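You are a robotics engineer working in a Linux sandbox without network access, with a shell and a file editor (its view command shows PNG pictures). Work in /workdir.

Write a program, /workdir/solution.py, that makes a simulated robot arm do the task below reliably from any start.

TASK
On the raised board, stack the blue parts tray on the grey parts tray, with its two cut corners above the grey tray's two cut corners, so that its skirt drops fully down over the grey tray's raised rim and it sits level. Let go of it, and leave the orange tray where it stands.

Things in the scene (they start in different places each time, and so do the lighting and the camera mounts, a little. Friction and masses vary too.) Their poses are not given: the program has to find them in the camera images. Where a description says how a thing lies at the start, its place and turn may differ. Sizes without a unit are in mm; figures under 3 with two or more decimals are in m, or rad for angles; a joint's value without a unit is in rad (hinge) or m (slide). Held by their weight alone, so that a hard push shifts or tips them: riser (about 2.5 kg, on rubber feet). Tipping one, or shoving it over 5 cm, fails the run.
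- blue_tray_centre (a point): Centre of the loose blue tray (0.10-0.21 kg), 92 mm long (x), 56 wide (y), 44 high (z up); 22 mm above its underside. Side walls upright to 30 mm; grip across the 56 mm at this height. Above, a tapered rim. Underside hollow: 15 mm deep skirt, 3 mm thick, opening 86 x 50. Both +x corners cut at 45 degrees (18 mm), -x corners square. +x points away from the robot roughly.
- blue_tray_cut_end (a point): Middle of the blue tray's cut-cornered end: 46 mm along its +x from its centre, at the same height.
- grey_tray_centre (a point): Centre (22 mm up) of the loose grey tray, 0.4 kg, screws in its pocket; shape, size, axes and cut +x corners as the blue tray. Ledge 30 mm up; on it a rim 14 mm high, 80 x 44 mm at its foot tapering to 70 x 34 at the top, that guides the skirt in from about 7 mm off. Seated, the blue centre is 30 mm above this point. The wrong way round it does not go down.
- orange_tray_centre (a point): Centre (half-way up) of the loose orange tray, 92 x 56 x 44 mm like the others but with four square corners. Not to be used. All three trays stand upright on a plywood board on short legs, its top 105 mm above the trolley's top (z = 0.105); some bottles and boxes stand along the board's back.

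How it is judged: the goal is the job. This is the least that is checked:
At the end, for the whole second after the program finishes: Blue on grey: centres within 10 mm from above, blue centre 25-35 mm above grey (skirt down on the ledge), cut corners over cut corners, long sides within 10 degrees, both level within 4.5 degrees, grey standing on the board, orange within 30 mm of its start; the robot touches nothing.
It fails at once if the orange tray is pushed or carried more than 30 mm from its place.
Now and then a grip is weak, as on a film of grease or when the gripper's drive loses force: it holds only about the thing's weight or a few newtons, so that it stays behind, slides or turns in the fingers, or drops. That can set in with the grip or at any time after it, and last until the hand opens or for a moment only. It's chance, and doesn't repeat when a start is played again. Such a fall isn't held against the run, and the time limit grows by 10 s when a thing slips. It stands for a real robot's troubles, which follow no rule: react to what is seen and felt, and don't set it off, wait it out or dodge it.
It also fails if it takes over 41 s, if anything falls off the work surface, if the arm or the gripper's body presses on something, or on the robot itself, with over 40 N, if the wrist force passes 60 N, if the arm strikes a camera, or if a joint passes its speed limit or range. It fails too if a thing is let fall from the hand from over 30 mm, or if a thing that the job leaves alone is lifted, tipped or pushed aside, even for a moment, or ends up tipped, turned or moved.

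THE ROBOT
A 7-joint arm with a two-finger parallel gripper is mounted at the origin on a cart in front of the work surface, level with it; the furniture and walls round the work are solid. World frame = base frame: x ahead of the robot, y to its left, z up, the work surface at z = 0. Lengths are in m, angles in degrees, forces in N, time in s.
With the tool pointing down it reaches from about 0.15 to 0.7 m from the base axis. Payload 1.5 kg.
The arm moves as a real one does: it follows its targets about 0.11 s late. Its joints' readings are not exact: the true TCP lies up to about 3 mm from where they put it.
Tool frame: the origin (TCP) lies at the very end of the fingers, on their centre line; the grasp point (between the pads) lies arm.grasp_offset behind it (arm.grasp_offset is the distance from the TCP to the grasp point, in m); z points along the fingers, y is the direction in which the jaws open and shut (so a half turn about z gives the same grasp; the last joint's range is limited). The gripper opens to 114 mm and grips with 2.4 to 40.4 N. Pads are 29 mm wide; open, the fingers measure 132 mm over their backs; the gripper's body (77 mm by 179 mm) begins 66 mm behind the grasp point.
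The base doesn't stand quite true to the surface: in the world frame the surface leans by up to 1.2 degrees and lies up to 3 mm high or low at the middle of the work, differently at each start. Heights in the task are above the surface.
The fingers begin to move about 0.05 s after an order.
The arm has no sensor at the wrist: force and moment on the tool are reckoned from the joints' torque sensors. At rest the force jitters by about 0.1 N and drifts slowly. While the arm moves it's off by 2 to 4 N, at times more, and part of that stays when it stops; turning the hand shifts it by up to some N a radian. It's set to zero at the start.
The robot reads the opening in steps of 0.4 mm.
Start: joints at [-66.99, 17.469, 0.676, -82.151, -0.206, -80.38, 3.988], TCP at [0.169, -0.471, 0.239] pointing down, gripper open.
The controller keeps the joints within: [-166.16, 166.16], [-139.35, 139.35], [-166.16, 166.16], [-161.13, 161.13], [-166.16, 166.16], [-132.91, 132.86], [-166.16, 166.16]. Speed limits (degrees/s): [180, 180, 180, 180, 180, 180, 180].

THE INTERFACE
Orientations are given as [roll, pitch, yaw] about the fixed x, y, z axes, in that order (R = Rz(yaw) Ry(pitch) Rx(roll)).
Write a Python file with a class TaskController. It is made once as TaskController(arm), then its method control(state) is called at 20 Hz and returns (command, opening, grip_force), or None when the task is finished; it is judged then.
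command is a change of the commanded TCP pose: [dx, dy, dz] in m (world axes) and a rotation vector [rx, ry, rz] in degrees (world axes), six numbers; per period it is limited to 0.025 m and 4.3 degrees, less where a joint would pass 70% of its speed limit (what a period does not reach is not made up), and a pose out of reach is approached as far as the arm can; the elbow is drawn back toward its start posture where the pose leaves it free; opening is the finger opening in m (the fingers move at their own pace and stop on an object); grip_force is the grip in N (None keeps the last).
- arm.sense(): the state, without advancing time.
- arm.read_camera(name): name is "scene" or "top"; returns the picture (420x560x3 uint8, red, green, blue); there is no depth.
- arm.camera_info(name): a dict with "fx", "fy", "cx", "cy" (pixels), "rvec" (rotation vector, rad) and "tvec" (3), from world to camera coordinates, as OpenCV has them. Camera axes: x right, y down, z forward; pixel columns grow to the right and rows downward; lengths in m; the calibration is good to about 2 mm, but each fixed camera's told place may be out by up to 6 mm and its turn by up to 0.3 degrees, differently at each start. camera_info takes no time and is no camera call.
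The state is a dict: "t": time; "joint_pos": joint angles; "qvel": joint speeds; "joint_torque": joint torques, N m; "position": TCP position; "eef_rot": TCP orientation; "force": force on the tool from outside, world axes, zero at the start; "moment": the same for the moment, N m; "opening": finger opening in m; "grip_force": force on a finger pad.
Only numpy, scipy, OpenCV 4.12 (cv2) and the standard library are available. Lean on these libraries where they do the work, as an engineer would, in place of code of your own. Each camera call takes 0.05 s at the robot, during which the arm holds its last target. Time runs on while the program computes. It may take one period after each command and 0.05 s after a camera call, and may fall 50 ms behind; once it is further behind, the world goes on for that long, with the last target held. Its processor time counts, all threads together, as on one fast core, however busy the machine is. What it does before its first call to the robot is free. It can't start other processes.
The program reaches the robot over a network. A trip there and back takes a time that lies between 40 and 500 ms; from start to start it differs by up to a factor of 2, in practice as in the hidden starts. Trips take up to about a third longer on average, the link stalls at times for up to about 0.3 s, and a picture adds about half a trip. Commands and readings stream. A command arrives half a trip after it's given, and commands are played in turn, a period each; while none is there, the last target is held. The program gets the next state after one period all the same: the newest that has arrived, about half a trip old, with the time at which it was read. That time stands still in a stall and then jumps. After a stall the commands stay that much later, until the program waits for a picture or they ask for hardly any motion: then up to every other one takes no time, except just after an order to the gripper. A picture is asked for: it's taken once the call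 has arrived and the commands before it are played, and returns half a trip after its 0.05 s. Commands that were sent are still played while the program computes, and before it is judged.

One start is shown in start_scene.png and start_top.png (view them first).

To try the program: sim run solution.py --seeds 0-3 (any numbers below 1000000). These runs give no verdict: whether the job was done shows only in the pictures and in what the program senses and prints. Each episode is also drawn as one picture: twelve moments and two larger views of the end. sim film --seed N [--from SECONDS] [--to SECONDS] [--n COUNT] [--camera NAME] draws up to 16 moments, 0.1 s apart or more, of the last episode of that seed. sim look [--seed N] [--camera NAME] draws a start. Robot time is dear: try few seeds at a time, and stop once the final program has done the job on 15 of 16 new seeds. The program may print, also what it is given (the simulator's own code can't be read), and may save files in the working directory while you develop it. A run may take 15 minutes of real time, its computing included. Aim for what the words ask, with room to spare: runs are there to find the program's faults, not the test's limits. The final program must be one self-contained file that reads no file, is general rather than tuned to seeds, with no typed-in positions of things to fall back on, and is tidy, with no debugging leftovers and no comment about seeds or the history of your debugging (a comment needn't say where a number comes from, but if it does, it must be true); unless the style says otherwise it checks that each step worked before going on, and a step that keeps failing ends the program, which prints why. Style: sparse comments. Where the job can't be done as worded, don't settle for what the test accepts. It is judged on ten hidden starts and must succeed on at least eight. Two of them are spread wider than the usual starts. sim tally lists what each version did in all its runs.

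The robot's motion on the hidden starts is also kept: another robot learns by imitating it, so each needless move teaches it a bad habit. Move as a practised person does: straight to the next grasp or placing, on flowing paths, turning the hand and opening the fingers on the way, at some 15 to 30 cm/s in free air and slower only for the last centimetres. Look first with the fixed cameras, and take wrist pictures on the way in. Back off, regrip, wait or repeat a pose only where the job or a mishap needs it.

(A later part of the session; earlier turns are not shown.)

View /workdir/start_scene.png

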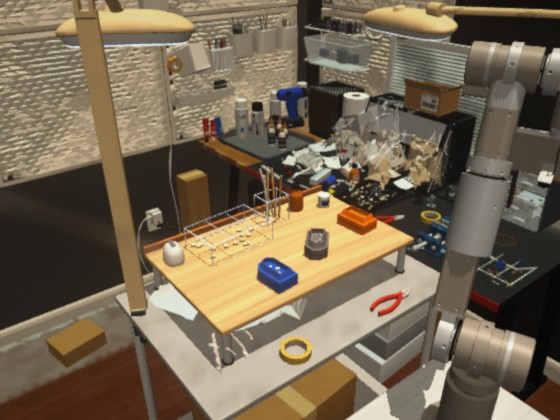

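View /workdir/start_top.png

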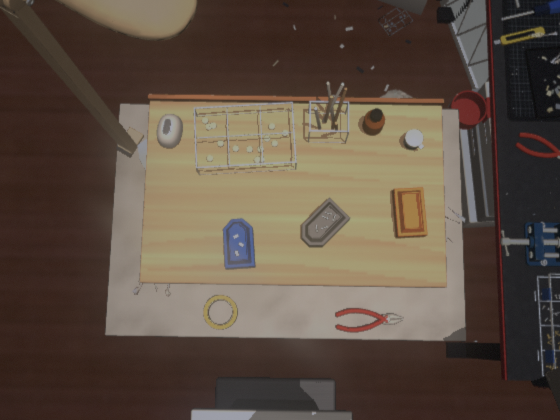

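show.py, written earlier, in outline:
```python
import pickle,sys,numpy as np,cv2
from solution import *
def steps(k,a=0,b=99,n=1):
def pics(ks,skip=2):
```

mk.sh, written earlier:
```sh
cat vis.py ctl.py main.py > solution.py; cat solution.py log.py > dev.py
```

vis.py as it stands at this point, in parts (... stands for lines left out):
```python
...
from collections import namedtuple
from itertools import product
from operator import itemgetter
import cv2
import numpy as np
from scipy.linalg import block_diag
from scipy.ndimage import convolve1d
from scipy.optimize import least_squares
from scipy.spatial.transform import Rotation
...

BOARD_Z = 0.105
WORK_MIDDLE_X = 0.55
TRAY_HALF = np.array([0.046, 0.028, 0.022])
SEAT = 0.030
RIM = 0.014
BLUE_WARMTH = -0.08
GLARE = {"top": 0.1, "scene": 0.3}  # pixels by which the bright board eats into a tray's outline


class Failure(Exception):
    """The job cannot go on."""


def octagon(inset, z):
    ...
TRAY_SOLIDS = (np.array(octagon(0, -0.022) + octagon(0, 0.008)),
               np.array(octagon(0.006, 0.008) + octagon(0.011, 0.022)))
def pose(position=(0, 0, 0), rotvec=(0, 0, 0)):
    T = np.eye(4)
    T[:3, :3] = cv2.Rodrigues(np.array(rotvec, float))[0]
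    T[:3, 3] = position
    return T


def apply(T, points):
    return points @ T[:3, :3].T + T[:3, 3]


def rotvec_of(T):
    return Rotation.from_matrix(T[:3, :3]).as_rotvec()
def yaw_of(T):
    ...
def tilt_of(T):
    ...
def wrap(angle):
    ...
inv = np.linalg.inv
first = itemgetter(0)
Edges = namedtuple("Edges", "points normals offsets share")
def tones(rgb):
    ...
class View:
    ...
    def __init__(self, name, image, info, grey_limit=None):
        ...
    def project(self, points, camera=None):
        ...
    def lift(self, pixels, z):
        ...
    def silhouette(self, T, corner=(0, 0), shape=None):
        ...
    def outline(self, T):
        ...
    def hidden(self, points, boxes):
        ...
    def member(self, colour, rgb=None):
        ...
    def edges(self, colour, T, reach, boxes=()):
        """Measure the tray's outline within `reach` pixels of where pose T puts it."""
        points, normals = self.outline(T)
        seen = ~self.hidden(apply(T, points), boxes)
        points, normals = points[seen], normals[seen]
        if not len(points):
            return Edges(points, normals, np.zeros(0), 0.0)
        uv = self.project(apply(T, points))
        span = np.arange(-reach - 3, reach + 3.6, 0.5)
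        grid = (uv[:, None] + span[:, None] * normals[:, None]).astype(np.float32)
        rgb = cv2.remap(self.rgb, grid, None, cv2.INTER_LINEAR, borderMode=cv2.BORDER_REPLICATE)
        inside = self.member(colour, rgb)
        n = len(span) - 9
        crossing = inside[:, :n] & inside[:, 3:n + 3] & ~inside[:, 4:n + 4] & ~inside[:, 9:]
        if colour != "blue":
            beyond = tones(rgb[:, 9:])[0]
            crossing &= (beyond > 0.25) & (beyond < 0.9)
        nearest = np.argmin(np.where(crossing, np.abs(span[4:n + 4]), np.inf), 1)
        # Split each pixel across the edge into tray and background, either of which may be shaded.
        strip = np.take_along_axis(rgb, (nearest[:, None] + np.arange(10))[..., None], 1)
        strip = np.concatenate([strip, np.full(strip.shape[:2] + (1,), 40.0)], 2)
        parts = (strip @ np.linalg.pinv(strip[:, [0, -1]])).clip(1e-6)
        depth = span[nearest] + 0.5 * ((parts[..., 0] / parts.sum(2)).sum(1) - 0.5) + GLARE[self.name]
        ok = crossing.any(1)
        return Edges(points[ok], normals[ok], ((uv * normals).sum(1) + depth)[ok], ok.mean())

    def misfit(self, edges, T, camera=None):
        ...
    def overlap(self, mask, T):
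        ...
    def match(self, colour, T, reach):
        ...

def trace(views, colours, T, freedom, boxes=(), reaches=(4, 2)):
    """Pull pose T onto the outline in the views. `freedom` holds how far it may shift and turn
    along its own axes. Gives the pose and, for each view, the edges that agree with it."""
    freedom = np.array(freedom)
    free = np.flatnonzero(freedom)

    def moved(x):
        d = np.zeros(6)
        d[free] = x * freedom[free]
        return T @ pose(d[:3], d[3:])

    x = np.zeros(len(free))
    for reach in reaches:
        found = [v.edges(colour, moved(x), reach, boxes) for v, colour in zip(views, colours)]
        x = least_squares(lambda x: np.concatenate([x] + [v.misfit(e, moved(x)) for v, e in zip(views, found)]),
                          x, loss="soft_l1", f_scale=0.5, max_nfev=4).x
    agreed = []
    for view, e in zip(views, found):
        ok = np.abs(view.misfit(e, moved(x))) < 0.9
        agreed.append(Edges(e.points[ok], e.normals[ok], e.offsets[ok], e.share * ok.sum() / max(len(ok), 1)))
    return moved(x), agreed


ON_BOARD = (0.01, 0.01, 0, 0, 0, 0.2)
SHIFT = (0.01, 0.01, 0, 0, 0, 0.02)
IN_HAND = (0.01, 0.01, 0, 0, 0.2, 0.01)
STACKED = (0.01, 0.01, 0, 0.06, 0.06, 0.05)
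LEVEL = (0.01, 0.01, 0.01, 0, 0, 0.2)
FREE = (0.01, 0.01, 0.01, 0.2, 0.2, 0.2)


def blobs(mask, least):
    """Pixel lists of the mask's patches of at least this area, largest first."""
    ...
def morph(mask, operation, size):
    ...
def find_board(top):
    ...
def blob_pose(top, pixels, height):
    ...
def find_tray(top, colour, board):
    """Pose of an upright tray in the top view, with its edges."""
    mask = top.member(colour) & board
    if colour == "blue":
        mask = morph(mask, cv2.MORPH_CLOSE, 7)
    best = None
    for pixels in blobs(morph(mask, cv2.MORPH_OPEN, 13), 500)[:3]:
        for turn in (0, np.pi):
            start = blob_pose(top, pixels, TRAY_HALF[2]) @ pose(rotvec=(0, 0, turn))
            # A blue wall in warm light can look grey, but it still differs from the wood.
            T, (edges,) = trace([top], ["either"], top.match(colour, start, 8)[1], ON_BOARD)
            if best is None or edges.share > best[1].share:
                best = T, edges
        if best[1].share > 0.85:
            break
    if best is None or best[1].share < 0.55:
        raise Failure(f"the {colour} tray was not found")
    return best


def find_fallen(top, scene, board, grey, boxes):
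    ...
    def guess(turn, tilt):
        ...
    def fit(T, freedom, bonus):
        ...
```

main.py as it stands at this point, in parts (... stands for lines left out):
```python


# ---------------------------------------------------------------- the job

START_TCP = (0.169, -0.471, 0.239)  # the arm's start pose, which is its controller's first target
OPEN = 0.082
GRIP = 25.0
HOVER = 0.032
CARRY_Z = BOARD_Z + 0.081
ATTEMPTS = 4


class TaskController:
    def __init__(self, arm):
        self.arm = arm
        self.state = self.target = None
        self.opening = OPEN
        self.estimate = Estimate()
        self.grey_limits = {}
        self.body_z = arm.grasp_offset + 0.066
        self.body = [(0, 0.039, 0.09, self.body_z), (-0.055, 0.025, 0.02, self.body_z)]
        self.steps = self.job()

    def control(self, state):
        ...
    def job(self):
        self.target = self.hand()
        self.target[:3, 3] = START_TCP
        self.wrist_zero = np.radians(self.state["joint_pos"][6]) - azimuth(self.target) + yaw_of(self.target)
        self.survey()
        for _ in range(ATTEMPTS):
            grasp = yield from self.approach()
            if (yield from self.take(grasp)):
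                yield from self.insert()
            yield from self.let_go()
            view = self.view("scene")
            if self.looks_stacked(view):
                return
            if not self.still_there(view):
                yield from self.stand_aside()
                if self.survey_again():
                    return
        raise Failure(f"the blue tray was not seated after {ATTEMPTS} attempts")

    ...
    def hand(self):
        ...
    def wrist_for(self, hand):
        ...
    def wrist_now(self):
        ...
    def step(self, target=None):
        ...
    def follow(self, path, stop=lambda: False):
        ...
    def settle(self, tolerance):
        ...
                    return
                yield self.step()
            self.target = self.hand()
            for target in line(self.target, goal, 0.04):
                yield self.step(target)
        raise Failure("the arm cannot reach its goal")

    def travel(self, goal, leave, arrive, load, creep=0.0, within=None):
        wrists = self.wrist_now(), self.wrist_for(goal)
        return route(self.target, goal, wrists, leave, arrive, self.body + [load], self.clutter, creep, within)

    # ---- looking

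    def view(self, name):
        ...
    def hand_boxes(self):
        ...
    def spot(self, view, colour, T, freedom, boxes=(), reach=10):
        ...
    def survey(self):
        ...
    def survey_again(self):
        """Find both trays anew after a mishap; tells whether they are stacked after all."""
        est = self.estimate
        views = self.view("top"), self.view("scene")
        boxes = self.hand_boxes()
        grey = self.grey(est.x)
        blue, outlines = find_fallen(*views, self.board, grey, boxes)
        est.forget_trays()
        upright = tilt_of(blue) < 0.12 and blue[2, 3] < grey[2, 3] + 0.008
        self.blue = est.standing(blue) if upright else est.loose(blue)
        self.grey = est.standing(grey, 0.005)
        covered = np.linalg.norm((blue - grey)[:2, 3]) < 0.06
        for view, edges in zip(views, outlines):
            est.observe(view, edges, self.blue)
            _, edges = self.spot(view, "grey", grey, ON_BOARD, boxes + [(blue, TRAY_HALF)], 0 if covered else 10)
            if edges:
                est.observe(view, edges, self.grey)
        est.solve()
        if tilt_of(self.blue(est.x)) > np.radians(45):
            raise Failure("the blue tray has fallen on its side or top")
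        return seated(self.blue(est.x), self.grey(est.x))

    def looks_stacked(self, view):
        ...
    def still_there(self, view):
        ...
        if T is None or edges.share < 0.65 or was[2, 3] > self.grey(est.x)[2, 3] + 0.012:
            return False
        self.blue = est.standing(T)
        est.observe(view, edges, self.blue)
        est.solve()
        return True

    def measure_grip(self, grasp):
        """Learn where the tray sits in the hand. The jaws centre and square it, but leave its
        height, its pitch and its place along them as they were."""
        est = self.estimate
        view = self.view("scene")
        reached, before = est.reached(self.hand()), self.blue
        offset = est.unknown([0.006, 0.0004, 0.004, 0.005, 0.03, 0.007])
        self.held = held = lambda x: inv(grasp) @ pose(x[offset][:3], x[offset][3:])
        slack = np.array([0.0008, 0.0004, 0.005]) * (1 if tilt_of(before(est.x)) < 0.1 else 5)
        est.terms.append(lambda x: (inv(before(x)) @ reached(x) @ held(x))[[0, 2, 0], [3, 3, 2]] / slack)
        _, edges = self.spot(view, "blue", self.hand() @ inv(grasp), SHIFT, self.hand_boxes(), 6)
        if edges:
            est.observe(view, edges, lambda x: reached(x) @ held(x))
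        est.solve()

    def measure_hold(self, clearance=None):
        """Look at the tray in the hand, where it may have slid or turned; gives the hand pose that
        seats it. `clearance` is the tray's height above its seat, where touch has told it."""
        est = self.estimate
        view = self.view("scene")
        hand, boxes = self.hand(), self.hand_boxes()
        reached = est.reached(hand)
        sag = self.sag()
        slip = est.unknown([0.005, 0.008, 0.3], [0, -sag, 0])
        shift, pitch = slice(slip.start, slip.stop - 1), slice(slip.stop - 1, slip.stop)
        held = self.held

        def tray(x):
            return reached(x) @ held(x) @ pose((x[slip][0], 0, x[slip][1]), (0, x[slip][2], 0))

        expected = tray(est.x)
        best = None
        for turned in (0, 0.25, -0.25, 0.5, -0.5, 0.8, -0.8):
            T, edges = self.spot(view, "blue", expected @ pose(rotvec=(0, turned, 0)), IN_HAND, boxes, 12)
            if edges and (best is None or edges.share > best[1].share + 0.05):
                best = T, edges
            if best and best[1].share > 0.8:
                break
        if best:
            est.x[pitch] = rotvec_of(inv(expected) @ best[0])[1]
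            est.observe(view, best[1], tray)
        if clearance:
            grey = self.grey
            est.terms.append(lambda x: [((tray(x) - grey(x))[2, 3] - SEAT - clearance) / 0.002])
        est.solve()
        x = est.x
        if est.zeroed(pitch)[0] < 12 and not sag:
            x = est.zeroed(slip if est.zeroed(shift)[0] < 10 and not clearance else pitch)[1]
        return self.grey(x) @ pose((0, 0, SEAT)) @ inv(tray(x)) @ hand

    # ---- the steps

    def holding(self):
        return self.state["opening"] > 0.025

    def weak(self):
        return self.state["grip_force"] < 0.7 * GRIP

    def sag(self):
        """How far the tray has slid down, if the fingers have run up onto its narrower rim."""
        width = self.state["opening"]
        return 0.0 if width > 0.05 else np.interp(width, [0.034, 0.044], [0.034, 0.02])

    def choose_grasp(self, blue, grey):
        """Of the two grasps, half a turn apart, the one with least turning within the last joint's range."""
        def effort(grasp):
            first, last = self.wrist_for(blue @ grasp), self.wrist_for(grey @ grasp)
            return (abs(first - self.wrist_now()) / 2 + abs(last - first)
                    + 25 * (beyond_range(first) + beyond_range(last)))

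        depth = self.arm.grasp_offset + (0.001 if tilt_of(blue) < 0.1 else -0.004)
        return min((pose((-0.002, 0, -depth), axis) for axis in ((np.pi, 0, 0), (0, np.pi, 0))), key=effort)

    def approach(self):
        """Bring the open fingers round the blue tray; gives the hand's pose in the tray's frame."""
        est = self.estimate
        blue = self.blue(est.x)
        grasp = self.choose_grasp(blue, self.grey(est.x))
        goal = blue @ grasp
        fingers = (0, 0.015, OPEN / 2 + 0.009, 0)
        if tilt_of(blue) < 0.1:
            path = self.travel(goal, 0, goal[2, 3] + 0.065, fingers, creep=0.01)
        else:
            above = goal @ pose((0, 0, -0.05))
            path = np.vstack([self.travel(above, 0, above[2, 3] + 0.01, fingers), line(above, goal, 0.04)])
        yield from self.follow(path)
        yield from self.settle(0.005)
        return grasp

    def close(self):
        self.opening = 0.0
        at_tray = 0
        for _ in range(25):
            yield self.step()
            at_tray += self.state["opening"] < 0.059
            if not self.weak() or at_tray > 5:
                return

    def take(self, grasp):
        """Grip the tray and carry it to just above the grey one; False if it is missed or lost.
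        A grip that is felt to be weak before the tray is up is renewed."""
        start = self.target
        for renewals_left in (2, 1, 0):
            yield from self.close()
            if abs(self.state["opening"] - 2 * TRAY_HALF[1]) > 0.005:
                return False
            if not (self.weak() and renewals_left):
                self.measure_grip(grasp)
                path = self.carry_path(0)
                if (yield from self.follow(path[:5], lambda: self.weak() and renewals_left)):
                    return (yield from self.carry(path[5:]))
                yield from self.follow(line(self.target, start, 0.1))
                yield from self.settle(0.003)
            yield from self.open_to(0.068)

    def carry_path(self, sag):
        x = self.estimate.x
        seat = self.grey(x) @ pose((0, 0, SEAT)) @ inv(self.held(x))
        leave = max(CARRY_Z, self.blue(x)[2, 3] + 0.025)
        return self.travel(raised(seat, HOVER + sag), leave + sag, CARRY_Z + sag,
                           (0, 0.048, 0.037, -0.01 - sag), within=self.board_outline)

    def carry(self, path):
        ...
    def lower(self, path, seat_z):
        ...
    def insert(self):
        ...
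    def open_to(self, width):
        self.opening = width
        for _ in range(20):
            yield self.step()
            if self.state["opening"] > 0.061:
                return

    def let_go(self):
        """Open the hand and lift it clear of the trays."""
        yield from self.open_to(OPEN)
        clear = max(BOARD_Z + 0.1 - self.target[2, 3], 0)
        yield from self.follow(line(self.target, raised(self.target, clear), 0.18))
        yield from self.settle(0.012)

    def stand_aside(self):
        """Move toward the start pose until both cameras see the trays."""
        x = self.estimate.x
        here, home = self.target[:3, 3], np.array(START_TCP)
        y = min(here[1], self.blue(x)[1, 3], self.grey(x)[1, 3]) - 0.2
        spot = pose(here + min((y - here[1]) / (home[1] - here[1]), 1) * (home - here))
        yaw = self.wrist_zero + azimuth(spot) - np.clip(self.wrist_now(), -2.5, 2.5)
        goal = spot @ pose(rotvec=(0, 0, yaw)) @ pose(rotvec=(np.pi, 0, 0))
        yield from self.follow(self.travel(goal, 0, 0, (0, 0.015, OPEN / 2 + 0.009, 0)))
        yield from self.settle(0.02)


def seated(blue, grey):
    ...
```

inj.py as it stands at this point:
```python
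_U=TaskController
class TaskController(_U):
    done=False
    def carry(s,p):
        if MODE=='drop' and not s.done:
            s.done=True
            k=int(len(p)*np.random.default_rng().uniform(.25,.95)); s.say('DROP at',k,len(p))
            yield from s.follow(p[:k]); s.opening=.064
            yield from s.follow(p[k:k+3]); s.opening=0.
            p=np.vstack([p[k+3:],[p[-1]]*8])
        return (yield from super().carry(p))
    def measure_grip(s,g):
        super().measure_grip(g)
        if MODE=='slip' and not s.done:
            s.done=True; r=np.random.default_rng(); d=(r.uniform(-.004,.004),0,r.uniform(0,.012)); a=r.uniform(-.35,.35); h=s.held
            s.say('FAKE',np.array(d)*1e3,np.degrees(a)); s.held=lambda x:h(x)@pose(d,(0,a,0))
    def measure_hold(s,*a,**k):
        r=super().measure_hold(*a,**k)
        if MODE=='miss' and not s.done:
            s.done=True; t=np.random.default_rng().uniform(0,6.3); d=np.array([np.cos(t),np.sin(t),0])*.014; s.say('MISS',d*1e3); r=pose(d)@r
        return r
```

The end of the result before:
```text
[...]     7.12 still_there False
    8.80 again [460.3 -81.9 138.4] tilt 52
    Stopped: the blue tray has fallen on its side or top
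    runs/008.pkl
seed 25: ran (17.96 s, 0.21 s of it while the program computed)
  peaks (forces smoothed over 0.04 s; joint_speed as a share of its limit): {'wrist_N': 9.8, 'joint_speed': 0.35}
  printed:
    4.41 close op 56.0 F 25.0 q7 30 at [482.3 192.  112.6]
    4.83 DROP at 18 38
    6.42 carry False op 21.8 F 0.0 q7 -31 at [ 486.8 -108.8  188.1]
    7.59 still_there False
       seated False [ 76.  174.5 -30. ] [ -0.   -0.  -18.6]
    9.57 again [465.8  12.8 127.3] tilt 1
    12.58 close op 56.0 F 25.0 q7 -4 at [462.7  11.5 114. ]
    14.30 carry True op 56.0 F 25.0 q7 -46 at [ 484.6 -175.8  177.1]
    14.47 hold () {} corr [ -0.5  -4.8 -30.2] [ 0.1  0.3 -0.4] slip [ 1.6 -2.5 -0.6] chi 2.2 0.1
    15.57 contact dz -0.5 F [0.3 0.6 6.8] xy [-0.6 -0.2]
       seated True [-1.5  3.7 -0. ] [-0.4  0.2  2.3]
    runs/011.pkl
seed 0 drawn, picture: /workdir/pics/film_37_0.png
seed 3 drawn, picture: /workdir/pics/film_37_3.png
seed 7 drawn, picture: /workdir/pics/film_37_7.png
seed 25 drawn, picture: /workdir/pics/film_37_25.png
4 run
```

```bash
cd /workdir; python3 -c "
from show import *
spots([8,9,10,11])"
```

View /workdir/a.png

View /workdir/pics/film_37_7.png

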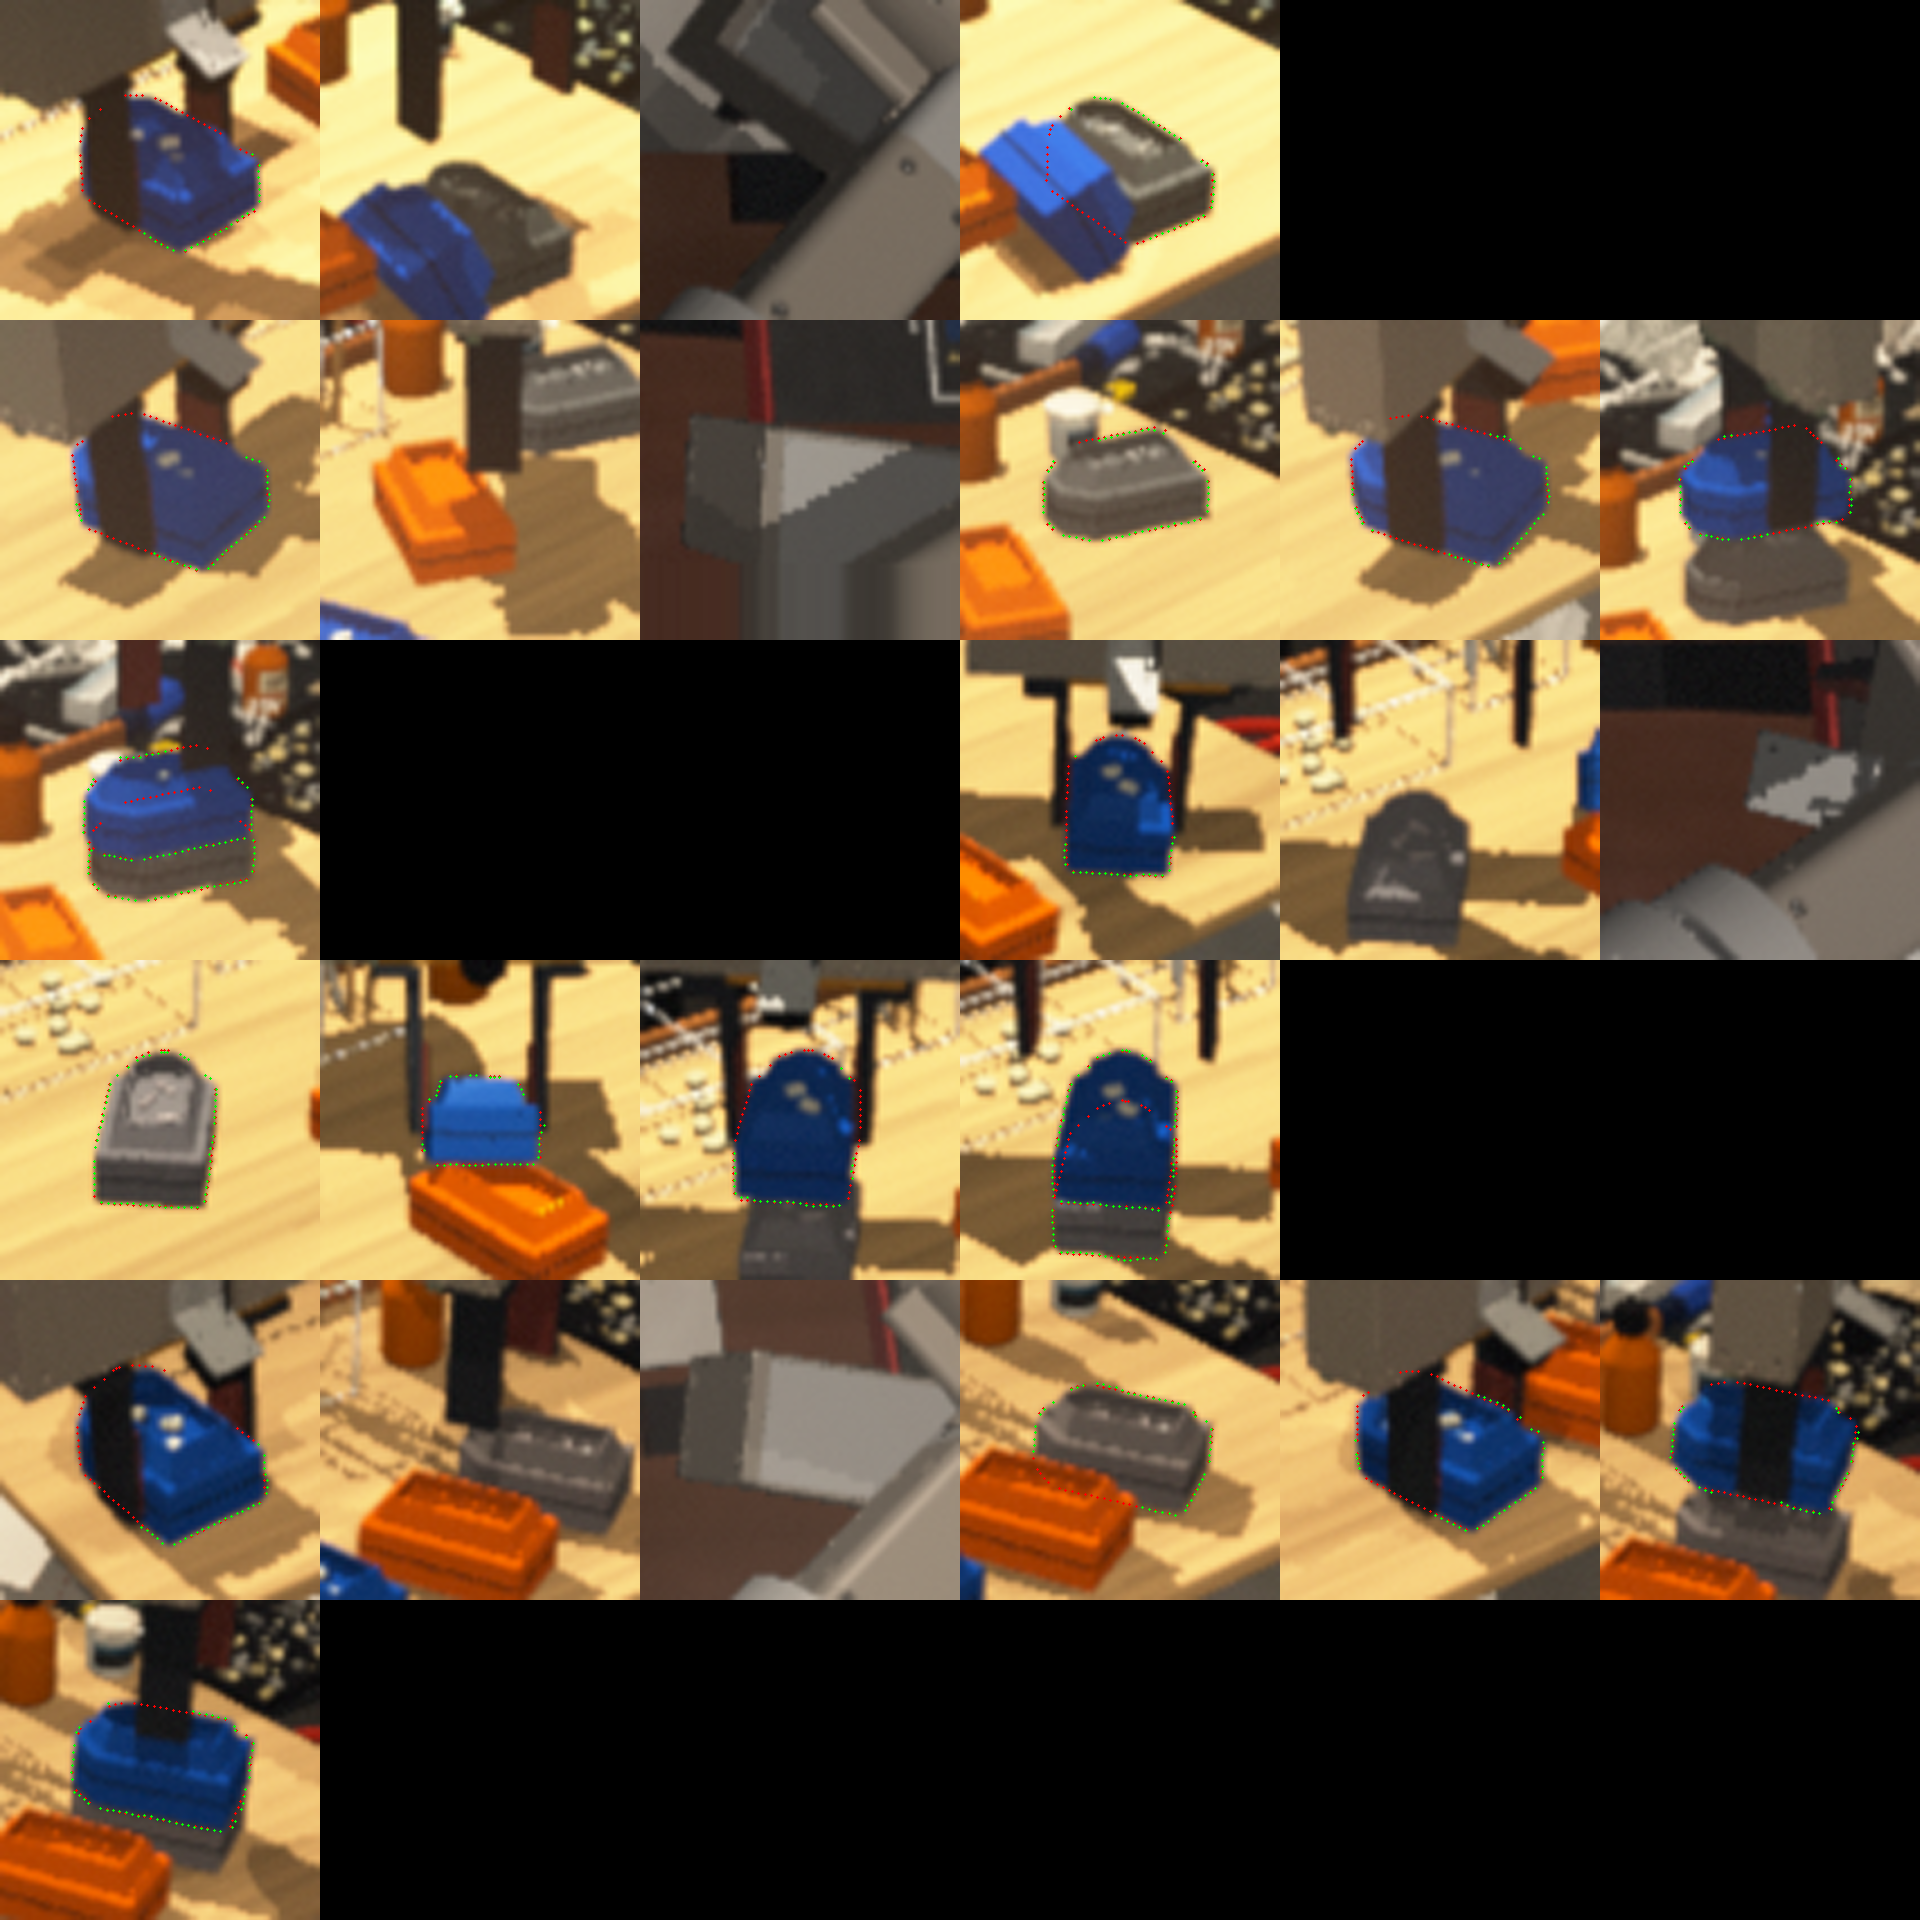

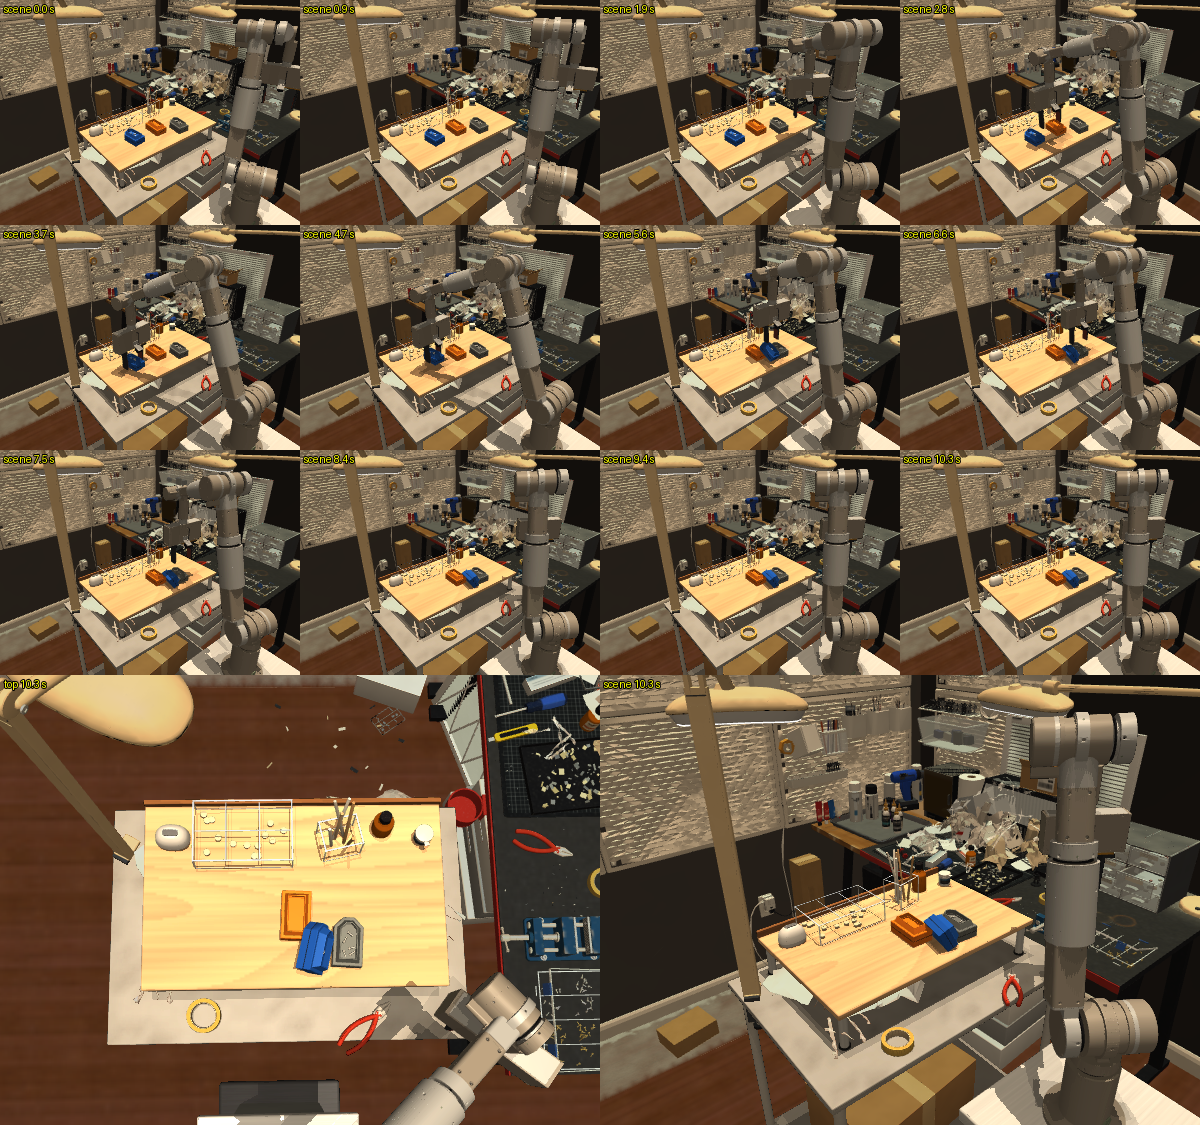

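```bash
cd /workdir; python3 - <<'E'
s=open('vis.py').read()
s=s.replace('''GLARE = {"top": 0.1, "scene": 0.3}  # pixels by which the bright board eats into a tray's outline
''','').replace(''' - 0.5) + GLARE[self.name]
''',''' - 0.5)
        # A bright background eats into the outline.
        depth += np.interp(strip[:, -1, :2].mean(1), [130, 230], [0, 0.35])
''')
open('vis.py','w').write(s)
s=open('main.py').read()
def rep(a,b):
    global s
    assert a in s,a
    s=s.replace(a,b)
rep('''OPEN = 0.082
''','''FULL_OPENING = 0.114
''')
rep('''ATTEMPTS = 4
''','''ATTEMPTS = 4

# In the tray's frame: the hand, and a frame between the pads with y along the jaws and z up the tray.
Grasp = namedtuple("Grasp", "hand pads width")
''')
rep("        self.opening = OPEN\n","        self.opening = FULL_OPENING\n")
rep('''            grasp = yield from self.approach()
            if (yield from self.take(grasp)):''','''            yield from self.approach()
            if (yield from self.take()):''')
rep('''    def travel(self, goal, leave, arrive, load, creep=0.0, within=None):
''','''    def travel(self, goal, leave, arrive, load=None, creep=0.0, within=None):
        load = load or (0, 0.015, self.opening / 2 + 0.009, 0)
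''')
rep('''np.radians(45):
            raise Failure("the blue tray has fallen on its side or top")''','''np.radians(105):
            raise Failure("the blue tray has fallen upside down")''')
rep("def measure_grip(self, grasp):","def measure_grip(self):")
rep("        reached, before = est.reached(self.hand()), self.blue\n","        reached, before, grasp = est.reached(self.hand()), self.blue, self.grasp\n")
rep("lambda x: inv(grasp) @ pose(x[offset][:3], x[offset][3:])","lambda x: inv(grasp.hand) @ about(grasp.pads, x[offset][:3], x[offset][3:])")
rep('''        est.terms.append(lambda x: (inv(before(x)) @ reached(x) @ held(x))[[0, 2, 0], [3, 3, 2]] / slack)
''','''
        def moved(x):
            T = inv(before(x) @ grasp.pads) @ reached(x) @ held(x) @ grasp.pads
            return np.array([T[0, 3], T[2, 3], T[0, 2]]) / slack

        est.terms.append(moved)
''')
rep("self.hand() @ inv(grasp), SHIFT","self.hand() @ inv(grasp.hand), SHIFT")
rep("        held = self.held\n","        held, pads = self.held, self.grasp.pads\n")
rep("held(x) @ pose((x[slip][0], 0, x[slip][1]), (0, x[slip][2], 0))","held(x) @ about(pads, (x[slip][0], 0, x[slip][1]), (0, x[slip][2], 0))")
rep("        best = None\n        for turned","        freedom = np.r_[SHIFT[:3], 0.01 + 0.2 * np.abs(pads[:3, 1])]\n        best = None\n        for turned")
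rep("expected @ pose(rotvec=(0, turned, 0)), IN_HAND,","expected @ about(pads, rotvec=(0, turned, 0)), freedom,")
rep("rotvec_of(inv(expected) @ best[0])[1]","rotvec_of(inv(expected) @ best[0]) @ pads[:3, 1]")
rep('''        return self.state["opening"] > 0.025
''','''        return self.squeeze() < 0.028
''')
rep('''    def holding(self):''','''    def squeeze(self):
        """How much narrower the opening is than the tray's walls."""
        return self.grasp.width - self.state["opening"]

    def holding(self):''')
rep('''        width = self.state["opening"]
        return 0.0 if width > 0.05 else np.interp(width, [0.034, 0.044], [0.034, 0.02])
''','''        return np.interp(self.squeeze(), [0.012, 0.022], [0.02, 0.034]) if self.squeeze() > 0.006 else 0.0
''')
a=s.index("    def choose_grasp");b=s.index("    def close(")
s=s[:a]+'''    def choose_grasp(self, blue, grey):
        """Grip across the tray, or by its ends if it has rolled over. The hand leans to share a steep
        tilt between picking and placing. Of the two ways round, take the one with less turning."""
        def effort(grasp):
            pick, place = blue @ grasp.hand, grey @ grasp.hand
            wrists = self.wrist_for(pick), self.wrist_for(place)
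            bracket_low = max(pick[2, 0], 0)
            return (abs(wrists[0] - self.wrist_now()) / 2 + abs(wrists[1] - wrists[0])
                    + 25 * sum(map(beyond_range, wrists)) + 3 * bracket_low)

        by_ends = abs(blue[2, 1]) > max(abs(blue[2, 0]), 0.4)
        height = -0.001 if tilt_of(blue) < 0.1 else 0.001 if by_ends else 0.003
        pads = pose((0, 0, height), (0, 0, np.pi / 2)) if by_ends else pose((-0.002, 0, height))
        up = (blue @ pads)[2]
        steep = np.arctan2(up[0], up[2])
        lean = pose(rotvec=(0, steep / 2 if abs(steep) > 0.35 else 0, 0))
        width = 2 * TRAY_HALF[0 if by_ends else 1]
        return min((Grasp(pads @ lean @ pose((0, 0, -self.arm.grasp_offset), half_turn), pads, width)
                    for half_turn in ((np.pi, 0, 0), (0, np.pi, 0))), key=effort)

    def open_width(self):
        return min(self.grasp.width + 0.026, FULL_OPENING)

    def approach(self):
        """Bring the open fingers round the blue tray."""
        blue = self.blue(self.estimate.x)
        self.grasp = self.choose_grasp(blue, self.grey(self.estimate.x))
        self.opening = self.open_width()
        goal = blue @ self.grasp.hand
        if tilt_of(blue) < 0.1:
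            path = self.travel(goal, 0, goal[2, 3] + 0.065, creep=0.01)
        else:
            above = goal @ pose((0, 0, -0.055))
            path = np.vstack([self.travel(above, 0, above[2, 3] + 0.02), line(above, goal, 0.05)])
        yield from self.follow(path)
        yield from self.settle(0.005)

'''+s[b:]
rep('self.state["opening"] < 0.059','self.squeeze() > -0.003')
rep("def take(self, grasp):","def take(self):")
rep('abs(self.state["opening"] - 2 * TRAY_HALF[1])','abs(self.squeeze())')
rep("self.measure_grip(grasp)","self.measure_grip()")
rep("self.open_to(0.068)","self.open_to(self.grasp.width + 0.012)")
rep('''        leave = max(CARRY_Z, self.blue(x)[2, 3] + 0.025)
        return self.travel(raised(seat, HOVER + sag), leave + sag, CARRY_Z + sag,
                           (0, 0.048, 0.037, -0.01 - sag), within=self.board_outline)
''','''        leave = max(CARRY_Z, self.blue(x)[2, 3] + 0.025) + 0.03 * np.sin(tilt_of(self.blue(x)))
        load = (0, 0.048, self.grasp.width / 2 + 0.009, -0.01 - sag)
        return self.travel(raised(seat, HOVER + sag), leave + sag, CARRY_Z + sag, load, within=self.board_outline)
''')
rep('self.state["opening"] > 0.061','self.squeeze() < -0.005')
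rep("self.open_to(OPEN)","self.open_to(self.open_width())")
rep("self.travel(goal, 0, 0, (0, 0.015, OPEN / 2 + 0.009, 0))","self.travel(goal, 0, 0)")
rep("< 0.0065","< 0.0075")
open('main.py','w').write(s)
s=open('vis.py').read()
rep("IN_HAND = (0.01, 0.01, 0, 0, 0.2, 0.01)\n","")
rep('''def apply(''','''def about(frame, position=(0, 0, 0), rotvec=(0, 0, 0)):
    """A motion given in the axes of `frame`."""
    return frame @ pose(position, rotvec) @ inv(frame)


def apply(''')
open('vis.py','w').write(s)
s=open('inj.py').read()
rep("measure_grip(s,g)","measure_grip(s)");rep("measure_grip(g)","measure_grip()")
rep("k=int(len(p)*np.random.default_rng().uniform(.25,.95))","k=int(len(p)*.53)")
open('inj.py','w').write(s)
E
sh mk.sh; sim run dev_drop.py --seeds 7,12,14 | grep -v -e 'spot';  sim run dev_slip.py --seeds 1,4,20 | grep -v -e 'spot'; sim run dev_miss.py --seeds 6,10 | grep -v spot
```

```text
seed 7: ran (20.17 s, 0.32 s of it while the program computed)
  peaks (forces smoothed over 0.04 s; joint_speed as a share of its limit): {'wrist_N': 18.13, 'joint_speed': 0.42}
  printed:
    4.01 close op 56.0 F 25.0 q7 12 at [522.1  89.1 113.7]
    4.40 DROP at 15 29
    5.85 carry False op 18.9 F 0.0 q7 -7 at [ 470.  -135.5  178.5]
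    7.09 still_there False
       seated False [-21.2  74.8  -8.6] [  6.2 -33.5  25.3]
    8.77 again [457.9 -63.  145.6] tilt 34
    12.70 close op 56.4 F 27.2 q7 -38 at [460.3 -71.3 138.6]
    15.34 carry True op 56.4 F 24.6 q7 -8 at [ 470.2 -139.2  179.7]
    15.51 hold () {} corr [ -1.6  -0.8 -33.7] [-0.  -0.3 -0.1] slip [ 2.7 -0.4  1.3] chi 1.4 0.5
    16.31 contact dz 13.7 F [ 2.4  0.5 13.3] xy [-0.3 -0.6]
       seated False [ 11.3 -24.2   0.3] [-0.1 -2.5 -6.5]
    16.58 hold () {'clearance': 0.014} corr [  2.5  -1.2 -12.6] [-0.2  1.3 -0.6] slip [ 0.2  2.3 -2.9] chi 1.5 2.3
    17.90 contact dz 5.6 F [ 1.2  3.2 11.9] xy [0.3 0.4]
       seated True [ 1.6 -1.7 -0. ] [ 0.7  1.  -1.2]
    runs/013.pkl
seed 12: ran (18.71 s, 0.28 s of it while the program computed)
  peaks (forces smoothed over 0.04 s; joint_speed as a share of its limit): {'wrist_N': 5.47, 'joint_speed': 0.42}
  printed:
    3.99 close op 56.0 F 24.9 q7 46 at [505.8  90.8 112.3]
    4.39 DROP at 19 37
    6.09 carry False op 13.2 F 0.0 q7 93 at [ 512.9 -194.1  187. ]
    7.34 still_there False
       seated False [-110.1  -69.6  -15.3] [-7.9 24.1 36.6]
    9.38 again [ 509.2 -104.1  143.4] tilt 24
    13.43 close op 56.0 F 19.2 q7 70 at [ 508.7 -100.7  135.1]
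    15.13 carry True op 56.0 F 24.9 q7 109 at [ 510.4 -231.6  183.2]
    15.28 hold () {} corr [  0.7  -1.7 -31. ] [ 0.4 -0.8 -0.9] slip [-1.1 -1.3 -4.9] chi 0.8 6.6
    16.24 contact dz 2.0 F [1.6 0.5 8.6] xy [-0.4  0.3]
       seated True [-2.5 -2.8  0. ] [-0.9 -0.7 -2. ]
    runs/012.pkl
seed 14: stopped at 16.19 s: the force at the wrist passed 60 N (16.19 s, 0.22 s of it while the program computed)
  peaks (forces smoothed over 0.04 s; joint_speed as a share of its limit): {'wrist_N': 60.29, 'joint_speed': 0.49}
  printed:
    3.50 close op 56.0 F 25.0 q7 146 at [ 536.7 -165.2  116.8]
    3.93 DROP at 30 57
    6.28 carry False op 5.7 F 0.0 q7 35 at [500.   38.  185.4]
    7.57 still_there False
       seated False [-14.3  69.5 -24.9] [-42.4   1.9 -11.8]
    10.12 again [551.1  35.1 132.9] tilt 42
seed 7 drawn, picture: /workdir/pics/film_40_7.png
seed 12 drawn, picture: /workdir/pics/film_40_12.png
seed 14 drawn, picture: /workdir/pics/film_40_14.png
3 run
seed 1: ran (9.49 s, 0.21 s of it while the program computed)
  peaks (forces smoothed over 0.04 s; joint_speed as a share of its limit): {'wrist_N': 6.7, 'joint_speed': 0.15}
  printed:
    3.54 close op 56.0 F 24.9 q7 -26 at [ 548.  -156.3  114.3]
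    3.72 FAKE [1.3 0.  9.8] 5.966245360444031
    6.07 carry True op 56.0 F 24.9 q7 -8 at [551.3 177.2 167.2]
    6.23 hold () {} corr [ -1.8   3.9 -20.9] [0.2 0.1 0.8] slip [ 0.2 -9.4 -6.1] chi 21.5 11.2
    7.09 contact dz 3.0 F [ 1.  -2.1  7.9] xy [-0.5  0.7]
       seated True [-1.1  3.1 -0. ] [ 3.8  0.6 -0.7]
    runs/015.pkl
seed 4: ran (9.92 s, 0.16 s of it while the program computed)
  peaks (forces smoothed over 0.04 s; joint_speed as a share of its limit): {'wrist_N': 11.94, 'joint_speed': 0.43}
  printed:
    4.18 close op 56.0 F 25.0 q7 29 at [526.9  83.6 113.2]
    4.51 FAKE [-1.   0.   6.6] 13.486800171966422
    6.36 carry True op 56.0 F 25.0 q7 87 at [470.9 -49.  172.5]
    6.53 hold () {} corr [  5.1   0.5 -29.2] [-0.2 -0.3  0.1] slip [  1.7  -3.5 -15.2] chi 1.1 4.1
    7.53 contact dz 4.0 F [-0.9  1.7  8.9] xy [ 1.3 -1.8]
       seated True [3.2 3.5 0. ] [-1.1  0.1  0.2]
    runs/016.pkl
seed 20: ran (10.82 s, 0.2 s of it while the program computed)
  peaks (forces smoothed over 0.04 s; joint_speed as a share of its limit): {'wrist_N': 6.56, 'joint_speed': 0.52}
  printed:
    3.37 close op 56.0 F 25.0 q7 -58 at [ 559.3 -183.7  117.1]
    3.50 FAKE [3.3 0.  2.8] 15.504977831225919
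    6.85 carry True op 56.0 F 25.0 q7 126 at [500.8 -93.2 175.3]
    6.97 hold () {} corr [  5.9   7.5 -27.8] [11.8 -9.3  0.4] slip [  3.8  -3.3 -15. ] chi 3.9 88.8
    8.57 contact dz -0.2 F [-0.1 -0.4  5.9] xy [-0.2  0.2]
       seated True [ 1.1 -3.3  0. ] [ 0.1  0.7 -0. ]
    runs/014.pkl
seed 1 drawn, picture: /workdir/pics/film_43_1.png
seed 4 drawn, picture: /workdir/pics/film_43_4.png
seed 20 drawn, picture: /workdir/pics/film_43_20.png
3 run
seed 6: ran (11.0 s, 0.23 s of it while the program computed)
  peaks (forces smoothed over 0.04 s; joint_speed as a share of its limit): {'wrist_N': 23.52, 'joint_speed': 0.62}
  printed:
    3.86 close op 56.0 F 24.9 q7 22 at [476.   61.1 114.5]
    5.71 carry True op 56.0 F 25.0 q7 -69 at [ 495.1 -164.7  176.6]
    5.86 hold () {} corr [ -0.8   2.3 -34. ] [-0.1  0.3  0.2] slip [1.4 3.4 0.7] chi 3.1 0.2
    5.86 MISS [10.1 -9.7  0. ]
    6.76 contact dz 13.7 F [-0.1 -0.5 12.4] xy [ 1.7 -2.6]
       seated False [-12.3 -40.    0.3] [-0.2 -0.1  0.5]
    7.04 hold () {'clearance': 0.014} corr [-10.5  13.3 -14.8] [0.1 0.9 0.2] slip [-0.1  3.5  1.2] chi 2.8 0.5
    8.67 contact dz 2.4 F [-1.8  2.4  6.4] xy [-0.6  0.2]
       seated True [-0.4 -3.   0. ] [0.9 0.6 0.2]
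    runs/018.pkl
seed 10: ran (10.97 s, 0.2 s of it while the program computed)
  peaks (forces smoothed over 0.04 s; joint_speed as a share of its limit): {'wrist_N': 24.65, 'joint_speed': 0.43}
  printed:
    3.80 close op 56.0 F 25.0 q7 -18 at [464.2  40.  115.9]
    5.66 carry True op 56.0 F 25.0 q7 -81 at [ 489.1 -183.   177. ]
    5.81 hold () {} corr [  0.7  -1.4 -32. ] [-0.1  0.4 -0.2] slip [-1.9 -0.3  0.1] chi 1.2 0.0
    5.81 MISS [-6.8 12.2  0. ]
    6.76 contact dz 13.5 F [-0.2  2.3 13.1] xy [0.5 0.4]
       seated False [ 2.6 -9.5  0.1] [-0.   0.8  0.2]
    7.05 hold () {'clearance': 0.014} corr [  6.  -14.  -13.1] [0.4 0.9 0.5] slip [-0.2  0.4  1.6] chi 0.1 1.0
    8.65 contact dz 0.4 F [-0.4 -0.3  8.1] xy [-0.2  0.7]
       seated True [ 1.9  1.1 -0. ] [1.8 0.1 0.3]
    runs/017.pkl
seed 6 drawn, picture: /workdir/pics/film_45_6.png
seed 10 drawn, picture: /workdir/pics/film_45_10.png
2 run
```

View /workdir/pics/film_40_14.png

```bash
cd /workdir; python3 -c "
from show import *
spots([13,16,15])"
```

View /workdir/a.png

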